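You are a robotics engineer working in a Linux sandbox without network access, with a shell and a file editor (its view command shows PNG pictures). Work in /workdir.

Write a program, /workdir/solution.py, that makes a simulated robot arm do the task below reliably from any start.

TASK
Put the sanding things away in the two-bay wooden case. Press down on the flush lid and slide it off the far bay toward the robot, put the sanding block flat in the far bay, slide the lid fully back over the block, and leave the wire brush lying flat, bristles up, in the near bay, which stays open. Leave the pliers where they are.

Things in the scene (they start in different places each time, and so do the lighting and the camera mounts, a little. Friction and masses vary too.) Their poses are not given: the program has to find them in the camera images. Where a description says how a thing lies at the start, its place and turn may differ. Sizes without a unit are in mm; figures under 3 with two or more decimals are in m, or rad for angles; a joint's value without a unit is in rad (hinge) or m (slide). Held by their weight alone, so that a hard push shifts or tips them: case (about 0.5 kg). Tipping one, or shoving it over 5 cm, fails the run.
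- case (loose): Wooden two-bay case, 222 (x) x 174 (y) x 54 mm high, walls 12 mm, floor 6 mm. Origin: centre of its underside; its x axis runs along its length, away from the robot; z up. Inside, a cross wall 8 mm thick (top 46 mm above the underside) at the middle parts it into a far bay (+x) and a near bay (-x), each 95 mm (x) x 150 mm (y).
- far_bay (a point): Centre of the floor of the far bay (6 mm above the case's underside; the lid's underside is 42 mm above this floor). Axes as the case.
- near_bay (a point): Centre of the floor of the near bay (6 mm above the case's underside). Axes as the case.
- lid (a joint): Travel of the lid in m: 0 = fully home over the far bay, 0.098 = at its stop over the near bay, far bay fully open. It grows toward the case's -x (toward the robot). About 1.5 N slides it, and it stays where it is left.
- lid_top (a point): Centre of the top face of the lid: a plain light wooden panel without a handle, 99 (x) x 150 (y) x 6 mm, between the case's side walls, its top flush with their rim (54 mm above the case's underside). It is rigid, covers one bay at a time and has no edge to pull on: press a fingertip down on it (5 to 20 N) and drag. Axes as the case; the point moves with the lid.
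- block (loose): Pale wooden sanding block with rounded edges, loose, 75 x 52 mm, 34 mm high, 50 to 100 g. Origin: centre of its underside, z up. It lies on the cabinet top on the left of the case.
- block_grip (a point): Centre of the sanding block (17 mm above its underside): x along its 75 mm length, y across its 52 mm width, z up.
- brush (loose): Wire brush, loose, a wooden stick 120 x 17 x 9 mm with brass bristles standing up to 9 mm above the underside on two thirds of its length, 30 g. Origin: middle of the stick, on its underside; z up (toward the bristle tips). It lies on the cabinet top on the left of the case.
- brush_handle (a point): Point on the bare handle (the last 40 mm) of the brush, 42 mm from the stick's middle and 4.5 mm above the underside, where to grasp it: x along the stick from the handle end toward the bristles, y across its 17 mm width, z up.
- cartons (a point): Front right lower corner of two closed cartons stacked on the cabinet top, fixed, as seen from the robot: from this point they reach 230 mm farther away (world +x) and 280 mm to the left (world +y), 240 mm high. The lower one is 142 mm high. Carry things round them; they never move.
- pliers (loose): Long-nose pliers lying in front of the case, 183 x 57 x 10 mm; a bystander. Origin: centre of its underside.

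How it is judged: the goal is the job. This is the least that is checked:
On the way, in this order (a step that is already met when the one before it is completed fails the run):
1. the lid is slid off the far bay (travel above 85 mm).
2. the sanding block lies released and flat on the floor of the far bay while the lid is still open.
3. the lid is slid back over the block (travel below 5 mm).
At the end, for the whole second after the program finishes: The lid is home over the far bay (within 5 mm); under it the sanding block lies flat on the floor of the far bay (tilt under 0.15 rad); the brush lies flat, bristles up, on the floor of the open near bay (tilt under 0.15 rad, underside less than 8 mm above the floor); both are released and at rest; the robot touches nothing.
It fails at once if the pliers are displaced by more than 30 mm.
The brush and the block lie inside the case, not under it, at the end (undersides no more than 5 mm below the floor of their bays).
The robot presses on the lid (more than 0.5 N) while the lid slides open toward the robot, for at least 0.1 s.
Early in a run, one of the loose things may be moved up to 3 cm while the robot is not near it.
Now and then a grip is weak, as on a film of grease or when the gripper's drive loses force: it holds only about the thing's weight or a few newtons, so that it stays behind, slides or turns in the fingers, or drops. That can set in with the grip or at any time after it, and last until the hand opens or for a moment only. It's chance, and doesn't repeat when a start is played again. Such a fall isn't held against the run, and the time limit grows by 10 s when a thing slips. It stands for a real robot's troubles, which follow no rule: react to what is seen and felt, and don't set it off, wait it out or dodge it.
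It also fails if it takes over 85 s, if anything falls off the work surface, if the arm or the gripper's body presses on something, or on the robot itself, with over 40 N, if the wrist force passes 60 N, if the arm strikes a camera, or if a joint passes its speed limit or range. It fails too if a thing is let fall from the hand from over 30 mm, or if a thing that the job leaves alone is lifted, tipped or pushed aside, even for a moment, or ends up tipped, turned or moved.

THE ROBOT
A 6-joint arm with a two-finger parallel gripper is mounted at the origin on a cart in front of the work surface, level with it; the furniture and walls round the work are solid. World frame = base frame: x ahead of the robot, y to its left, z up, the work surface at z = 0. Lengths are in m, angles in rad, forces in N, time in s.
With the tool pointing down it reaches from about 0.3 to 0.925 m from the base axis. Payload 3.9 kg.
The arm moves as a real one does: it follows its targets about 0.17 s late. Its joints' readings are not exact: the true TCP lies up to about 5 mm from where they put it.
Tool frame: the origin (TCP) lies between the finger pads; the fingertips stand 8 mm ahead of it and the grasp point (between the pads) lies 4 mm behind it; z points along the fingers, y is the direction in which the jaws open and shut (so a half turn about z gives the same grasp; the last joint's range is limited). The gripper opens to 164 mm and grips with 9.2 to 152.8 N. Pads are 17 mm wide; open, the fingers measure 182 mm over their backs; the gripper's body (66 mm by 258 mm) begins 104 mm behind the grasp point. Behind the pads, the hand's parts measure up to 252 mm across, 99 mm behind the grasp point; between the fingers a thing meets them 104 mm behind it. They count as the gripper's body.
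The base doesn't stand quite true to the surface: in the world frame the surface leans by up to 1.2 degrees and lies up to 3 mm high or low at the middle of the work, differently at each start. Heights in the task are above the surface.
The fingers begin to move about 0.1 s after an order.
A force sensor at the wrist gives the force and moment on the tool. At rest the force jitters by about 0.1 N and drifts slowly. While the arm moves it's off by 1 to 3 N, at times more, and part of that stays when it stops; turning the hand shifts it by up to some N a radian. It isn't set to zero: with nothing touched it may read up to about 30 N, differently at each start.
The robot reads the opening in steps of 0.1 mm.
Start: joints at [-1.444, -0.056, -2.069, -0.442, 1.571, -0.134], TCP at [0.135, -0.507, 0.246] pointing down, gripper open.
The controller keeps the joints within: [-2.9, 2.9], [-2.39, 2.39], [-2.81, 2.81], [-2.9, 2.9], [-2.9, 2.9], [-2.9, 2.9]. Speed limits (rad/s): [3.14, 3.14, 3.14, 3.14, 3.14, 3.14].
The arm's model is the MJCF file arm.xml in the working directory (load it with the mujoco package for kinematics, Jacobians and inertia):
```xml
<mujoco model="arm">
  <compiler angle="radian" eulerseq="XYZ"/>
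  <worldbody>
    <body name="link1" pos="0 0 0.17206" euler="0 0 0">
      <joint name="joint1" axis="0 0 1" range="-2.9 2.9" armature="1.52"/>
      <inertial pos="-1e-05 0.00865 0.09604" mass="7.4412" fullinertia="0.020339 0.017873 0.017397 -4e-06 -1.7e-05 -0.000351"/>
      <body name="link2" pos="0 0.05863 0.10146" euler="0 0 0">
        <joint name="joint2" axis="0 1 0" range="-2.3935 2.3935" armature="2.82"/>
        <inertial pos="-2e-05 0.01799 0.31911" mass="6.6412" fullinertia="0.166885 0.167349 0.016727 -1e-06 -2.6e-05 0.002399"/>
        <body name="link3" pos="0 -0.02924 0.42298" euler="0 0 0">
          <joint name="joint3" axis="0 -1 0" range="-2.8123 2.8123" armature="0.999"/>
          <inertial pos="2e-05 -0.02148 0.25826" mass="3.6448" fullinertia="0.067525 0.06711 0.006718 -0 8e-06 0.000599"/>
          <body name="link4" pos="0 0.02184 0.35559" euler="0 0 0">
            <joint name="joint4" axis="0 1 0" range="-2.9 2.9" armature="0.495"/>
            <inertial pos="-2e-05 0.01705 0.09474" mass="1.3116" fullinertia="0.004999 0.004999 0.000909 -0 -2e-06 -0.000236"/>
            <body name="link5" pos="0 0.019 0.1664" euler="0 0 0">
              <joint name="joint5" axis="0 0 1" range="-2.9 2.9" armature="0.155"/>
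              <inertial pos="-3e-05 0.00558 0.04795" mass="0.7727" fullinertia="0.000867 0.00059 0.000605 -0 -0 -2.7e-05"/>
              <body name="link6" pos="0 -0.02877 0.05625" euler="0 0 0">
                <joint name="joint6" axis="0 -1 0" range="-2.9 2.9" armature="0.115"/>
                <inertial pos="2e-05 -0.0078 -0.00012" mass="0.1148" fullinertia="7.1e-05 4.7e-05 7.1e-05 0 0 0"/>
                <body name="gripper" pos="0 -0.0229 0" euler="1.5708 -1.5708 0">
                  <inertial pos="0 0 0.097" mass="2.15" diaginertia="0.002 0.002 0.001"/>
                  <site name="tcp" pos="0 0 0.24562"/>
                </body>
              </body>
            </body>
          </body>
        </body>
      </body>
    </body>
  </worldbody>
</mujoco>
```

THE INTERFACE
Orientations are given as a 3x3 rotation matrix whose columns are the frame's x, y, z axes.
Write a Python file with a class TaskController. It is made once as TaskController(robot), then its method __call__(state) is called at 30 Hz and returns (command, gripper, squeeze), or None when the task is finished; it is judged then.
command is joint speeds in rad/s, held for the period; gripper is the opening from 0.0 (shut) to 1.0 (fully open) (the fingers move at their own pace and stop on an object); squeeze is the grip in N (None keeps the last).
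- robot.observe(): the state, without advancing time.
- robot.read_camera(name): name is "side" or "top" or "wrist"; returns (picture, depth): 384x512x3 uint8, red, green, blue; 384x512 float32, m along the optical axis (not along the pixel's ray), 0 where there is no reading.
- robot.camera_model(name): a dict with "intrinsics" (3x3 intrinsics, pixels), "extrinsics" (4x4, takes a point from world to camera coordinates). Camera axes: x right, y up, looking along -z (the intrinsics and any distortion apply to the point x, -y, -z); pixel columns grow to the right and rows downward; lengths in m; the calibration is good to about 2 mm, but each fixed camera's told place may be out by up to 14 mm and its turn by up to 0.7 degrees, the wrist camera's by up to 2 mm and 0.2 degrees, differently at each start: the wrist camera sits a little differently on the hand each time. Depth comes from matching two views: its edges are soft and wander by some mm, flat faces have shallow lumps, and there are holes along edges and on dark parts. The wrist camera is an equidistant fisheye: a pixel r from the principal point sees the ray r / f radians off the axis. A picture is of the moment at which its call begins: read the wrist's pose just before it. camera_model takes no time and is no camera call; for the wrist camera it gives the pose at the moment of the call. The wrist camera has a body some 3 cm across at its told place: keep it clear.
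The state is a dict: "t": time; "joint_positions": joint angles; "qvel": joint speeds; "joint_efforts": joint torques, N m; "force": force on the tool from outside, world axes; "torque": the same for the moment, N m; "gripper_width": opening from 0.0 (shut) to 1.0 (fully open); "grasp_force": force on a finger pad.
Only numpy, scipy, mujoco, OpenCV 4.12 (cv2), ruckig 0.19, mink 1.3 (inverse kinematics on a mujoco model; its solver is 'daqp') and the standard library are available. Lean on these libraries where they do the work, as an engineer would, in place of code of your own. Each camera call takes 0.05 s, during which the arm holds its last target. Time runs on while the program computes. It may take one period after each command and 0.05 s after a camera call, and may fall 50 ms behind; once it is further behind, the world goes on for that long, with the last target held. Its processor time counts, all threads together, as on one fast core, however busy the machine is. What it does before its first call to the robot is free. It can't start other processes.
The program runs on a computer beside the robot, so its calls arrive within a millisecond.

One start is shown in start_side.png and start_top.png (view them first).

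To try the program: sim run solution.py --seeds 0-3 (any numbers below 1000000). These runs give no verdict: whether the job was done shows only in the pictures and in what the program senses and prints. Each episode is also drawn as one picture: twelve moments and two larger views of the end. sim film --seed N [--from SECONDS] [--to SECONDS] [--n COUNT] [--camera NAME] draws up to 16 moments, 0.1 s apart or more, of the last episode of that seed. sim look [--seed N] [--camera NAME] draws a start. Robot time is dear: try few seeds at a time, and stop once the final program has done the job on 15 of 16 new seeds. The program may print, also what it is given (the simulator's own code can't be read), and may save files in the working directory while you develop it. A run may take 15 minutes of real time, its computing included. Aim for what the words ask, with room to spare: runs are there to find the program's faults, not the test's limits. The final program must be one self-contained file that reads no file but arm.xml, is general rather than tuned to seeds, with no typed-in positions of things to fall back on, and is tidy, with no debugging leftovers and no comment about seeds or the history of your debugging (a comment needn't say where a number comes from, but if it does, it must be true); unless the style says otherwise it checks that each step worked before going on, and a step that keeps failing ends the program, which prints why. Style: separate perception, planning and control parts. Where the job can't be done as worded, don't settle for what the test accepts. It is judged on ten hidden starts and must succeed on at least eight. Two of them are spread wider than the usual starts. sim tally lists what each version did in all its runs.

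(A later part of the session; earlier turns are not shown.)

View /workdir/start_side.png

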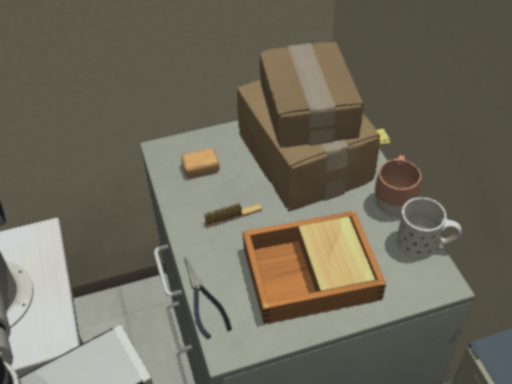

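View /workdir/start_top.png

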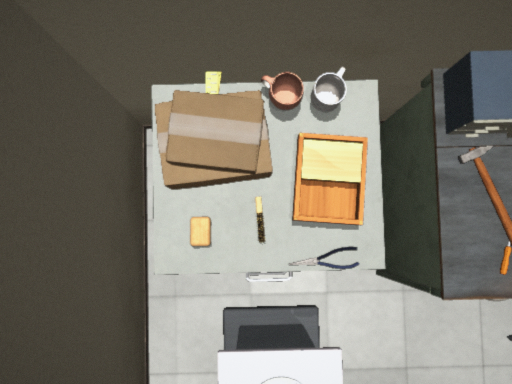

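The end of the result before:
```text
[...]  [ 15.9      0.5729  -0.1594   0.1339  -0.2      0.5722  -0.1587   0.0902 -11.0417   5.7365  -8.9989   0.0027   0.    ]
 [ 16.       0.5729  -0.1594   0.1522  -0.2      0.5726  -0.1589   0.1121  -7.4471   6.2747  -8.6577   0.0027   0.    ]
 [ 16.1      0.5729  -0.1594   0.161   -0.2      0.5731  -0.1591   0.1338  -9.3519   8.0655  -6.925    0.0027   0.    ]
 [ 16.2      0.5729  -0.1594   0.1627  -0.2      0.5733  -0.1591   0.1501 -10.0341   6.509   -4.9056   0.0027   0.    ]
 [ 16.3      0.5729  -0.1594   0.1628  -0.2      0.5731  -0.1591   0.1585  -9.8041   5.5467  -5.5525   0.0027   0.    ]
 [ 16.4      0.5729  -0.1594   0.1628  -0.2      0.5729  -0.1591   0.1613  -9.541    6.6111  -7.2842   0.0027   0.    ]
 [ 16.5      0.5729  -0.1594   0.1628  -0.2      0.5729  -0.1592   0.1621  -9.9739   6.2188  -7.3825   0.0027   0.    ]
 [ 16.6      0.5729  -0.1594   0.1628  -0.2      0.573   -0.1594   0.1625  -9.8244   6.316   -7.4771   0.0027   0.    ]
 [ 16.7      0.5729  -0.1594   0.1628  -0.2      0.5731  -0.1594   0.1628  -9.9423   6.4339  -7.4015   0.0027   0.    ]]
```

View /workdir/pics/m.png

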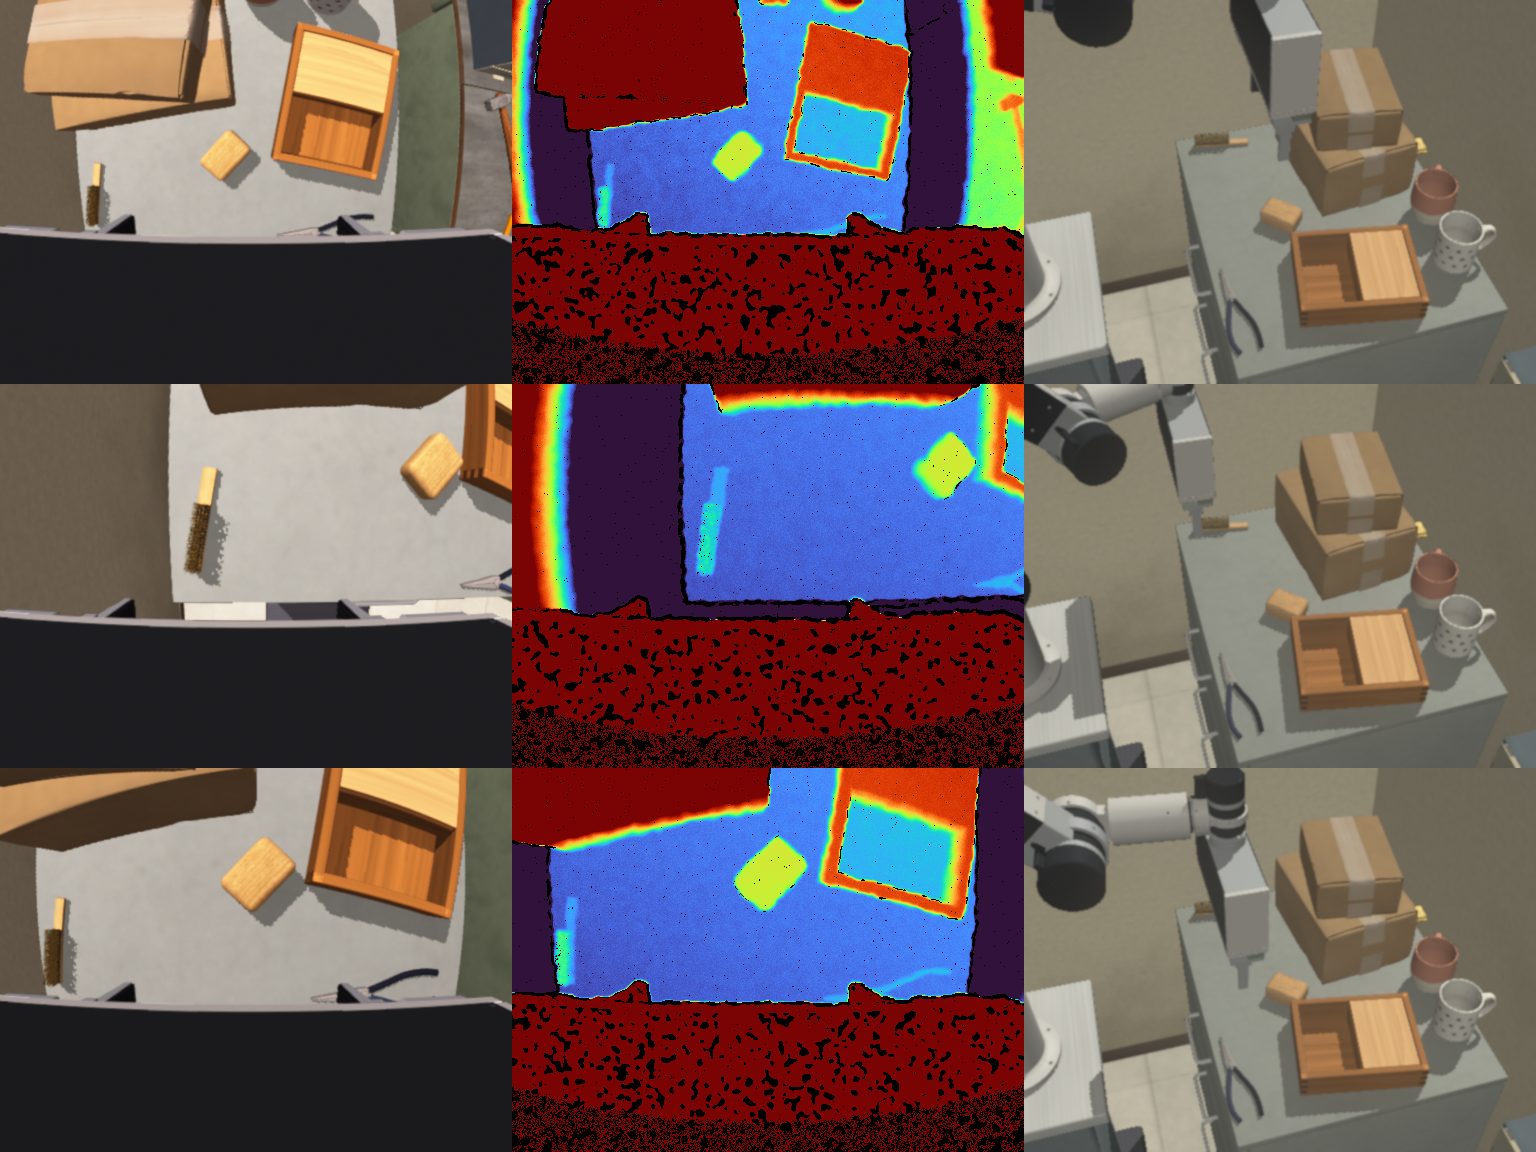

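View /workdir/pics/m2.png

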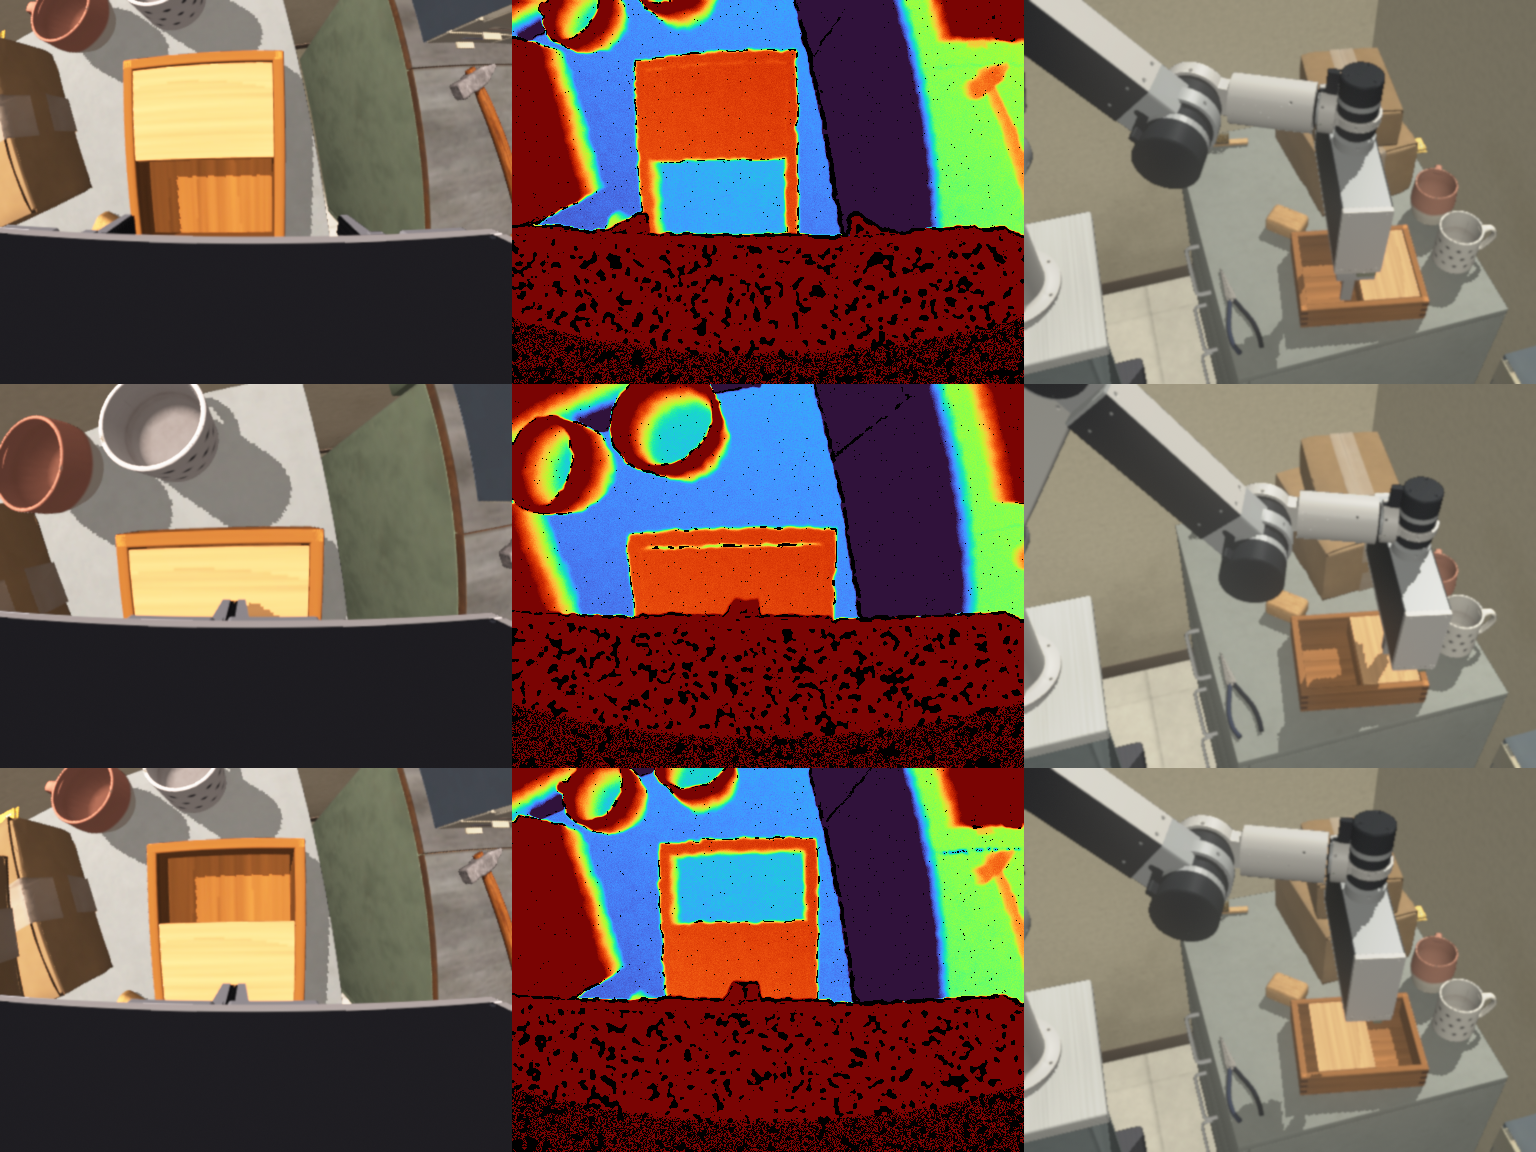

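View /workdir/pics/film_2_11.png

```bash
cd /workdir; cat > dev/v2.py <<'E'
import numpy as np,pickle,cv2
np.set_printoptions(precision=4,suppress=True,linewidth=200,threshold=100000)
P,L=pickle.load(open('data/p1.pkl','rb'))
for n in 'abcdef':
    M,im,z,T=P[n];K=M['intrinsics'];C=np.linalg.inv(M['extrinsics'])
    v,u=np.mgrid[:384,:512];a=(u-K[0,2])/K[0,0];b=(v-K[1,2])/K[1,1];r=np.hypot(a,b);k=np.tan(r)/r
    W=np.stack([a*k*z,-b*k*z,-z],-1)@C[:3,:3].T+C[:3,3]
    hsv=cv2.cvtColor(im,cv2.COLOR_RGB2HSV)
    m=(z>0)&(abs(W[...,2])<.012)&(hsv[...,1]<50)&(abs(W[...,1])<.27)&(W[...,0]<.8)
    p=W[m];A=np.c_[p[:,0]-.55,p[:,1],np.ones(len(p))];k=np.ones(len(p),bool)
    for t in(.004,.002,.002): c=np.linalg.lstsq(A[k],p[k,2],rcond=None)[0];e=p[:,2]-A@c;k=abs(e)<t
    print(n,c,e[k].std(),np.median(hsv[m],0))
    h=W[...,2]-(c[0]*(W[...,0]-.55)+c[1]*W[...,1]+c[2])
    for lo,hi in((.048,.06),(.026,.04),(.005,.012),(.012,.03)):
      N,l,s,_=cv2.connectedComponentsWithStats(((h>lo)&(h<hi)&(z>0)&(hsv[...,1]>70)&(abs(W[...,1])<.33)).astype('u1'))
      for i in range(1,N):
        if s[i,4]>120:
            R=cv2.minAreaRect((W[l==i][:,:2]*1000).astype('f4'))
            if min(R[1])>12: print('  ',lo,np.round(np.hstack(R),1),np.percentile(h[l==i],[10,50,90]),np.median(hsv[l==i],0))
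    Q=(W-T[:3,3])@T[:3,:3]
    if n in 'af':
      for z0 in np.arange(.01,-.13,-.01):
        k=(z>0)&(Q[...,2]<z0)&(Q[...,2]>z0-.01)&(abs(Q[...,0])<.05)
        if k.sum()>3: print('    f',round(z0,3),k.sum(),np.percentile(Q[k][:,0],[2,98]),np.percentile(abs(Q[k][:,1]),[2,98]))
    if n=='e':
        k=(W[...,0]>.74)&(W[...,0]<.85)&(W[...,1]<-.02)&(W[...,1]>-.28)&(z>0);print('mug',np.percentile(h[k],99.5))
cv2.imwrite('pics/m.png',np.vstack([cv2.resize(P['b'][1][70:250,130:400,::-1],None,fx=4,fy=4,interpolation=cv2.INTER_CUBIC),cv2.resize(P['cs'][1][150:260,130:400,::-1],None,fx=4,fy=4,interpolation=cv2.INTER_CUBIC)]))
E
python dev/v2.py
```

View /workdir/pics/m.png

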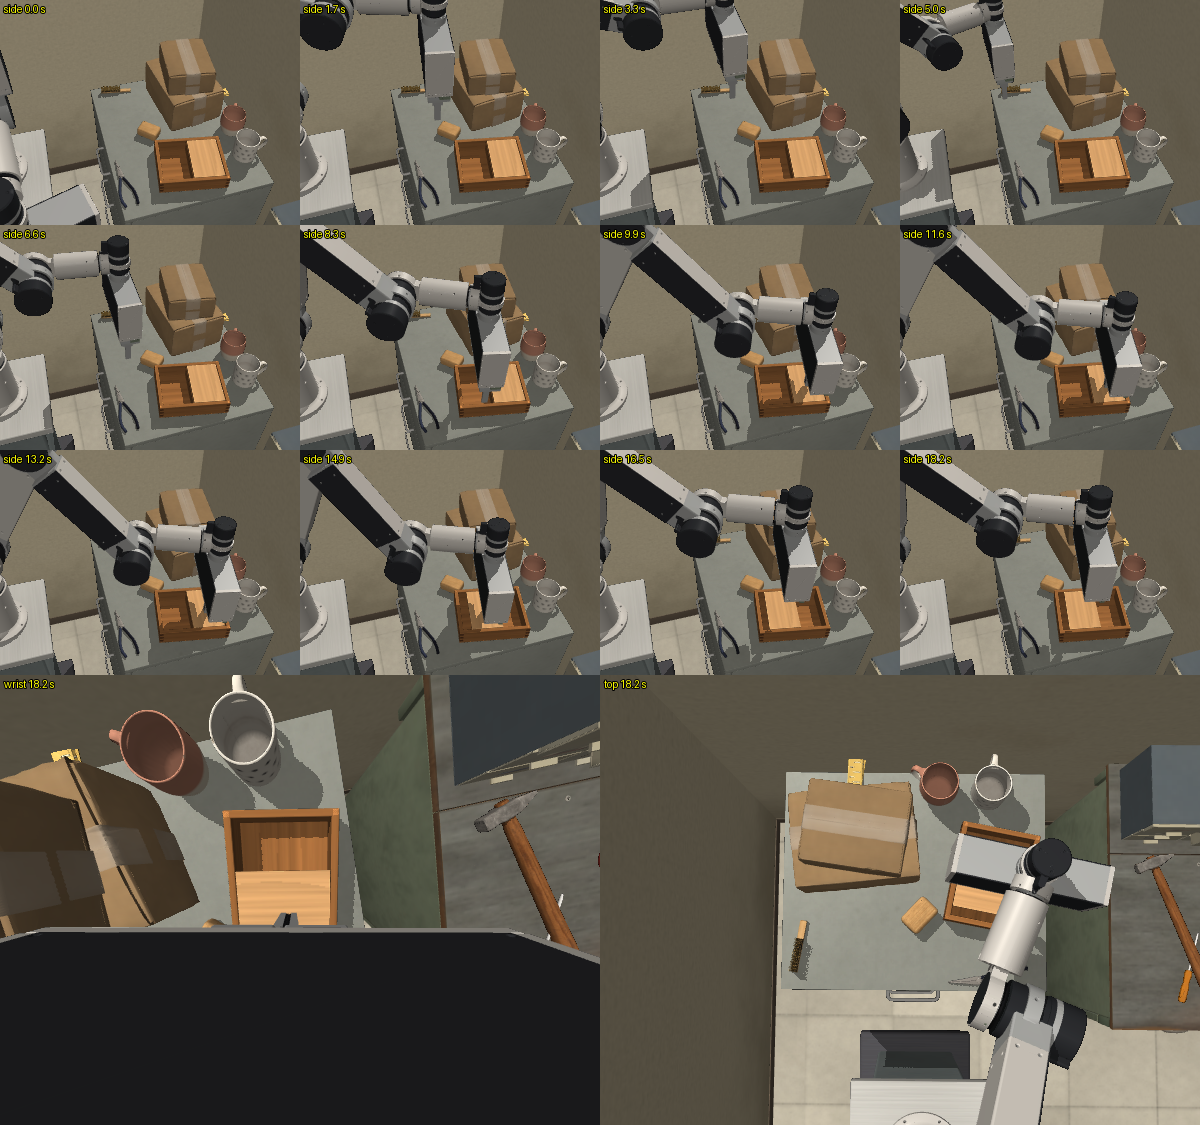

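```text
a [ 0.0148 -0.0115  0.0019] 0.0009005004777996853 [ 18.  19. 191.]
   0.048 [ 605.6 -153.3  174.   223.2   79.2] [0.0518 0.0536 0.0549] [ 20. 122. 251.]
   0.026 [ 555.5 -145.   150.2   99.6   78.9] [0.0275 0.0337 0.0388] [ 12. 188. 117.]
   0.026 [515.7  26.9  50.6  72.7  44.6] [0.0305 0.0335 0.0348] [ 19. 138. 245.]
   0.005 [ 556.  -147.9  147.8   96.4   79.1] [0.0053 0.0062 0.0078] [ 13. 189. 211.]
   0.005 [449.  278.6  25.6 113.6  82.4] [0.0059 0.0078 0.01  ] [ 18.  117.  242.5]
   0.012 [ 555.7 -146.   150.6   98.8   78.9] [0.0135 0.0203 0.0281] [ 12. 189. 119.]
   0.012 [515.8  27.5  53.5  76.2  46.9] [0.0181 0.0255 0.0292] [ 15. 121. 199.]
   0.012 [426.7 283.1  24.4  77.9  78.7] [0.0145 0.0209 0.0237] [ 17. 167.  82.]
    f 0.01 62 [-0.0099  0.0066] [0.0747 0.1019]
    f 0.0 142 [-0.0059  0.007 ] [0.0778 0.1138]
    f -0.01 163 [-0.0031  0.0068] [0.0559 0.1091]
    f -0.02 177 [0.0006 0.0072] [0.0741 0.1167]
    f -0.03 147 [0.0022 0.0075] [0.0223 0.1059]
    f -0.04 56 [0.006  0.0102] [0.0446 0.1104]
    f -0.05 35 [0.0088 0.0133] [0.0033 0.1777]
    f -0.06 52 [0.0124 0.016 ] [0.0045 0.147 ]
    f -0.07 50 [0.0154 0.0195] [0.0074 0.1445]
    f -0.08 92 [0.019  0.0232] [0.0021 0.1532]
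    f -0.09 168 [0.0217 0.0259] [0.0021 0.1382]
    f -0.1 258 [0.0253 0.0289] [0.0043 0.1293]
    f -0.11 920 [0.0286 0.0316] [0.0017 0.1239]
    f -0.12 4025 [0.0307 0.032 ] [0.0018 0.1181]
    f -0.13 4371 [0.0307 0.0321] [0.0014 0.1112]
b [ 0.0145 -0.0066  0.0023] 0.0007767196258366866 [ 18.  19. 194.]
   0.048 [581.4 -79.8  56.2 151.1  83.3] [0.0497 0.053  0.0545] [ 14. 189. 216.]
   0.026 [560.4 -63.8 158.4  69.7  21.2] [0.0274 0.0329 0.0386] [ 12.  189.  120.5]
   0.026 [522.2  10.   52.   76.5  45.7] [0.0294 0.0332 0.0344] [ 19. 138. 245.]
   0.005 [581.7 -55.9  13.2 141.9  82.6] [0.006  0.009  0.0115] [ 12.  188.5 126. ]
   0.005 [ 567.9 -131.2   48.2   81.5   77.9] [0.0054 0.0063 0.0083] [ 13. 189. 211.]
   0.005 [450.  279.1  16.1 116.5  81.5] [0.0062 0.008  0.0102] [ 21. 115. 250.]
   0.012 [540.5 -26.7 169.5 168.5  23.7] [0.0142 0.0221 0.0287] [ 12. 183. 125.]
   0.012 [ 606.6 -117.    20.2   54.1   18.5] [0.0137 0.0206 0.0277] [ 12. 182.  65.]
   0.012 [428.8 284.6  18.   76.8  80.8] [0.0132 0.016  0.019 ] [ 17. 159.  86.]
c [ 0.0148 -0.0108  0.0022] 0.000781603256235601 [ 18.  20. 179.]
   0.048 [ 593.3 -150.   176.4  199.9   79.7] [0.0515 0.0536 0.0548] [ 18. 134. 245.]
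   0.026 [565.8 -63.6 155.8  59.2  15.6] [0.0273 0.0335 0.0387] [ 12. 190. 112.]
   0.026 [ 582.  -171.   171.4   82.    46. ] [0.0277 0.0335 0.0388] [ 12. 185.  59.]
   0.026 [521.1   7.7  50.9  74.1  47. ] [0.0308 0.0333 0.0345] [ 17. 144. 239.]
   0.005 [ 557.8 -149.3  143.5   92.2   80.2] [0.0053 0.0062 0.0076] [ 13. 191. 197.]
   0.005 [449.6 278.6  21.1 116.2  81.8] [0.0059 0.008  0.0106] [ 16. 131. 204.]
   0.005 [ 399.8 -184.7   12.8  102.8   12.4] [0.0061 0.0078 0.0089] [120.  78.  44.]
   0.012 [ 557.3 -147.5  149.3   94.6   78.8] [0.0138 0.0207 0.0281] [ 12. 187.  61.]
   0.012 [521.9   7.2  53.9  76.5  46.3] [0.0163 0.0253 0.0293] [ 15. 137. 177.]
   0.012 [426.3 285.9  25.8  75.8  80.3] [0.0144 0.022  0.0245] [ 17. 172.  75.]
d [ 0.0136 -0.0131  0.0003] 0.000791501786860246 [ 18.  19. 208.]
   0.048 [817.3   0.3  16.8  55.5  80.5] [0.0494 0.0535 0.0585] [  7. 130.  94.]
   0.048 [780.7 -53.3  23.4  74.6  37.9] [0.0496 0.0546 0.0592] [  7. 130.  95.]
   0.048 [695.1  21.  204.7  17.8   5.6] [0.0492 0.0542 0.0589] [ 14. 129.  85.]
   0.048 [ 616.2 -155.4  174.6  197.1   79.5] [0.0525 0.0538 0.0549] [ 23. 108. 254.]
   0.026 [823.   -7.5  25.3  54.3  71.7] [0.0276 0.033  0.0385] [  7. 131. 105.]
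   0.026 [692.3  17.4 196.2  12.6   4. ] [0.0276 0.0333 0.0388] [ 14. 128.  81.]
   0.026 [571.3 -74.7  23.2  89.   68. ] [0.0274 0.0333 0.0389] [ 12. 180.  69.]
   0.005 [ 551.  -143.6  153.3   91.    79. ] [0.0053 0.0062 0.0073] [ 14. 187. 226.]
   0.012 [823.7 -15.1  27.9  53.9  47.2] [0.0137 0.021  0.0282] [  7. 131. 114.]
   0.012 [692.2  18.  195.5  13.3   4.6] [0.0147 0.0219 0.0284] [ 14. 126.  80.]
   0.012 [ 542.8 -215.8   93.5   28.7    5.1] [0.0139 0.0204 0.0281] [ 13. 189. 154.]
   0.012 [567.8 -73.5  16.1  87.9  73.9] [0.0141 0.0214 0.0282] [ 12. 180.  68.]
   0.012 [553.7   1.3  12.4  48.2  11.1] [0.014  0.0216 0.0288] [ 15.  148.  193.5]
e [ 0.013  -0.0126  0.    ] 0.0007374722261120993 [ 18.  19. 134.]
   0.048 [797.7 -58.4  39.5  84.3  68.6] [0.0493 0.0544 0.059 ] [  7. 130.  94.]
   0.048 [816.3 -14.3  45.1  74.2  64.3] [0.0492 0.0541 0.0588] [  7. 130.  91.]
   0.048 [734.6  17.1 121.7  17.2  10.6] [0.0494 0.0548 0.0591] [ 14. 127.  84.]
   0.048 [ 677.3 -166.5  176.1   73.5   78.5] [0.0528 0.0538 0.0548] [ 22. 114. 253.]
   0.026 [817.4 -11.   35.2  67.4  77.2] [0.0277 0.0333 0.0386] [  7. 131. 105.]
   0.026 [724.8  16.2 115.1  14.5   8.4] [0.0275 0.0334 0.0386] [ 14. 128.  82.]
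   0.012 [818.3 -13.5  32.8  60.   73. ] [0.0137 0.0212 0.0285] [  7. 131. 117.]
mug 0.08974699044609334
f [ 0.0129 -0.0127  0.0005] 0.0008082606646915382 [ 18.  19. 212.]
   0.048 [825.7  -8.5  25.6  71.1  55.9] [0.049  0.0531 0.0583] [  7. 130.  94.]
   0.048 [789.2 -54.1  37.3  83.2  49.6] [0.0495 0.0549 0.0587] [  7. 129.  96.]
   0.048 [ 625.1 -156.9  175.4  177.9   79.4] [0.0524 0.0537 0.0548] [ 23. 109. 254.]
   0.026 [824.9 -17.   34.6  69.9  48.8] [0.0279 0.0335 0.0385] [  7. 130. 102.]
   0.026 [698.   21.7 207.3  15.7   7.8] [0.0276 0.0331 0.0384] [ 14. 128.  83.]
   0.026 [ 662.4 -163.6  153.4   81.7   80.6] [0.0275 0.0333 0.0387] [ 12. 181.  75.]
   0.005 [824.3 -15.6  17.2  42.   49.7] [0.0072 0.0093 0.0114] [  7.  131.  172.5]
   0.005 [ 660.7 -163.6  151.8   83.8   80. ] [0.0053 0.0062 0.0074] [ 14. 187. 222.]
   0.012 [823.8 -18.5  35.2  61.4  45.3] [0.0136 0.0205 0.0281] [  7. 131. 117.]
   0.012 [694.5  19.5 200.4  12.8   5.1] [0.0147 0.0218 0.0284] [ 14. 126.  83.]
   0.012 [ 662.4 -163.9  153.1   81.4   80.3] [0.0134 0.0208 0.028 ] [ 12. 182.  76.]
    f 0.01 397 [-0.0084  0.0489] [0.0038 0.2129]
    f 0.0 502 [-0.005   0.0484] [0.0027 0.2134]
    f -0.01 365 [-0.0021  0.0435] [0.0007 0.2128]
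    f -0.02 124 [0.0005 0.0075] [0.0002 0.2106]
    f -0.03 82 [0.0025 0.0088] [0.0005 0.166 ]
    f -0.04 42 [0.0064 0.0112] [0.0003 0.1994]
    f -0.05 31 [0.0101 0.0139] [0.0011 0.0943]
    f -0.06 29 [0.0137 0.0166] [0.003  0.0817]
    f -0.07 65 [0.0153 0.0202] [0.0003 0.1693]
    f -0.08 87 [0.0179 0.0235] [0.0018 0.1646]
    f -0.09 233 [0.0215 0.0264] [0.0048 0.153 ]
    f -0.1 328 [0.0252 0.0293] [0.0017 0.1388]
    f -0.11 980 [0.0282 0.0316] [0.0017 0.1253]
    f -0.12 3976 [0.0307 0.032 ] [0.0015 0.1189]
    f -0.13 4735 [0.0306 0.032 ] [0.0026 0.1142]
```

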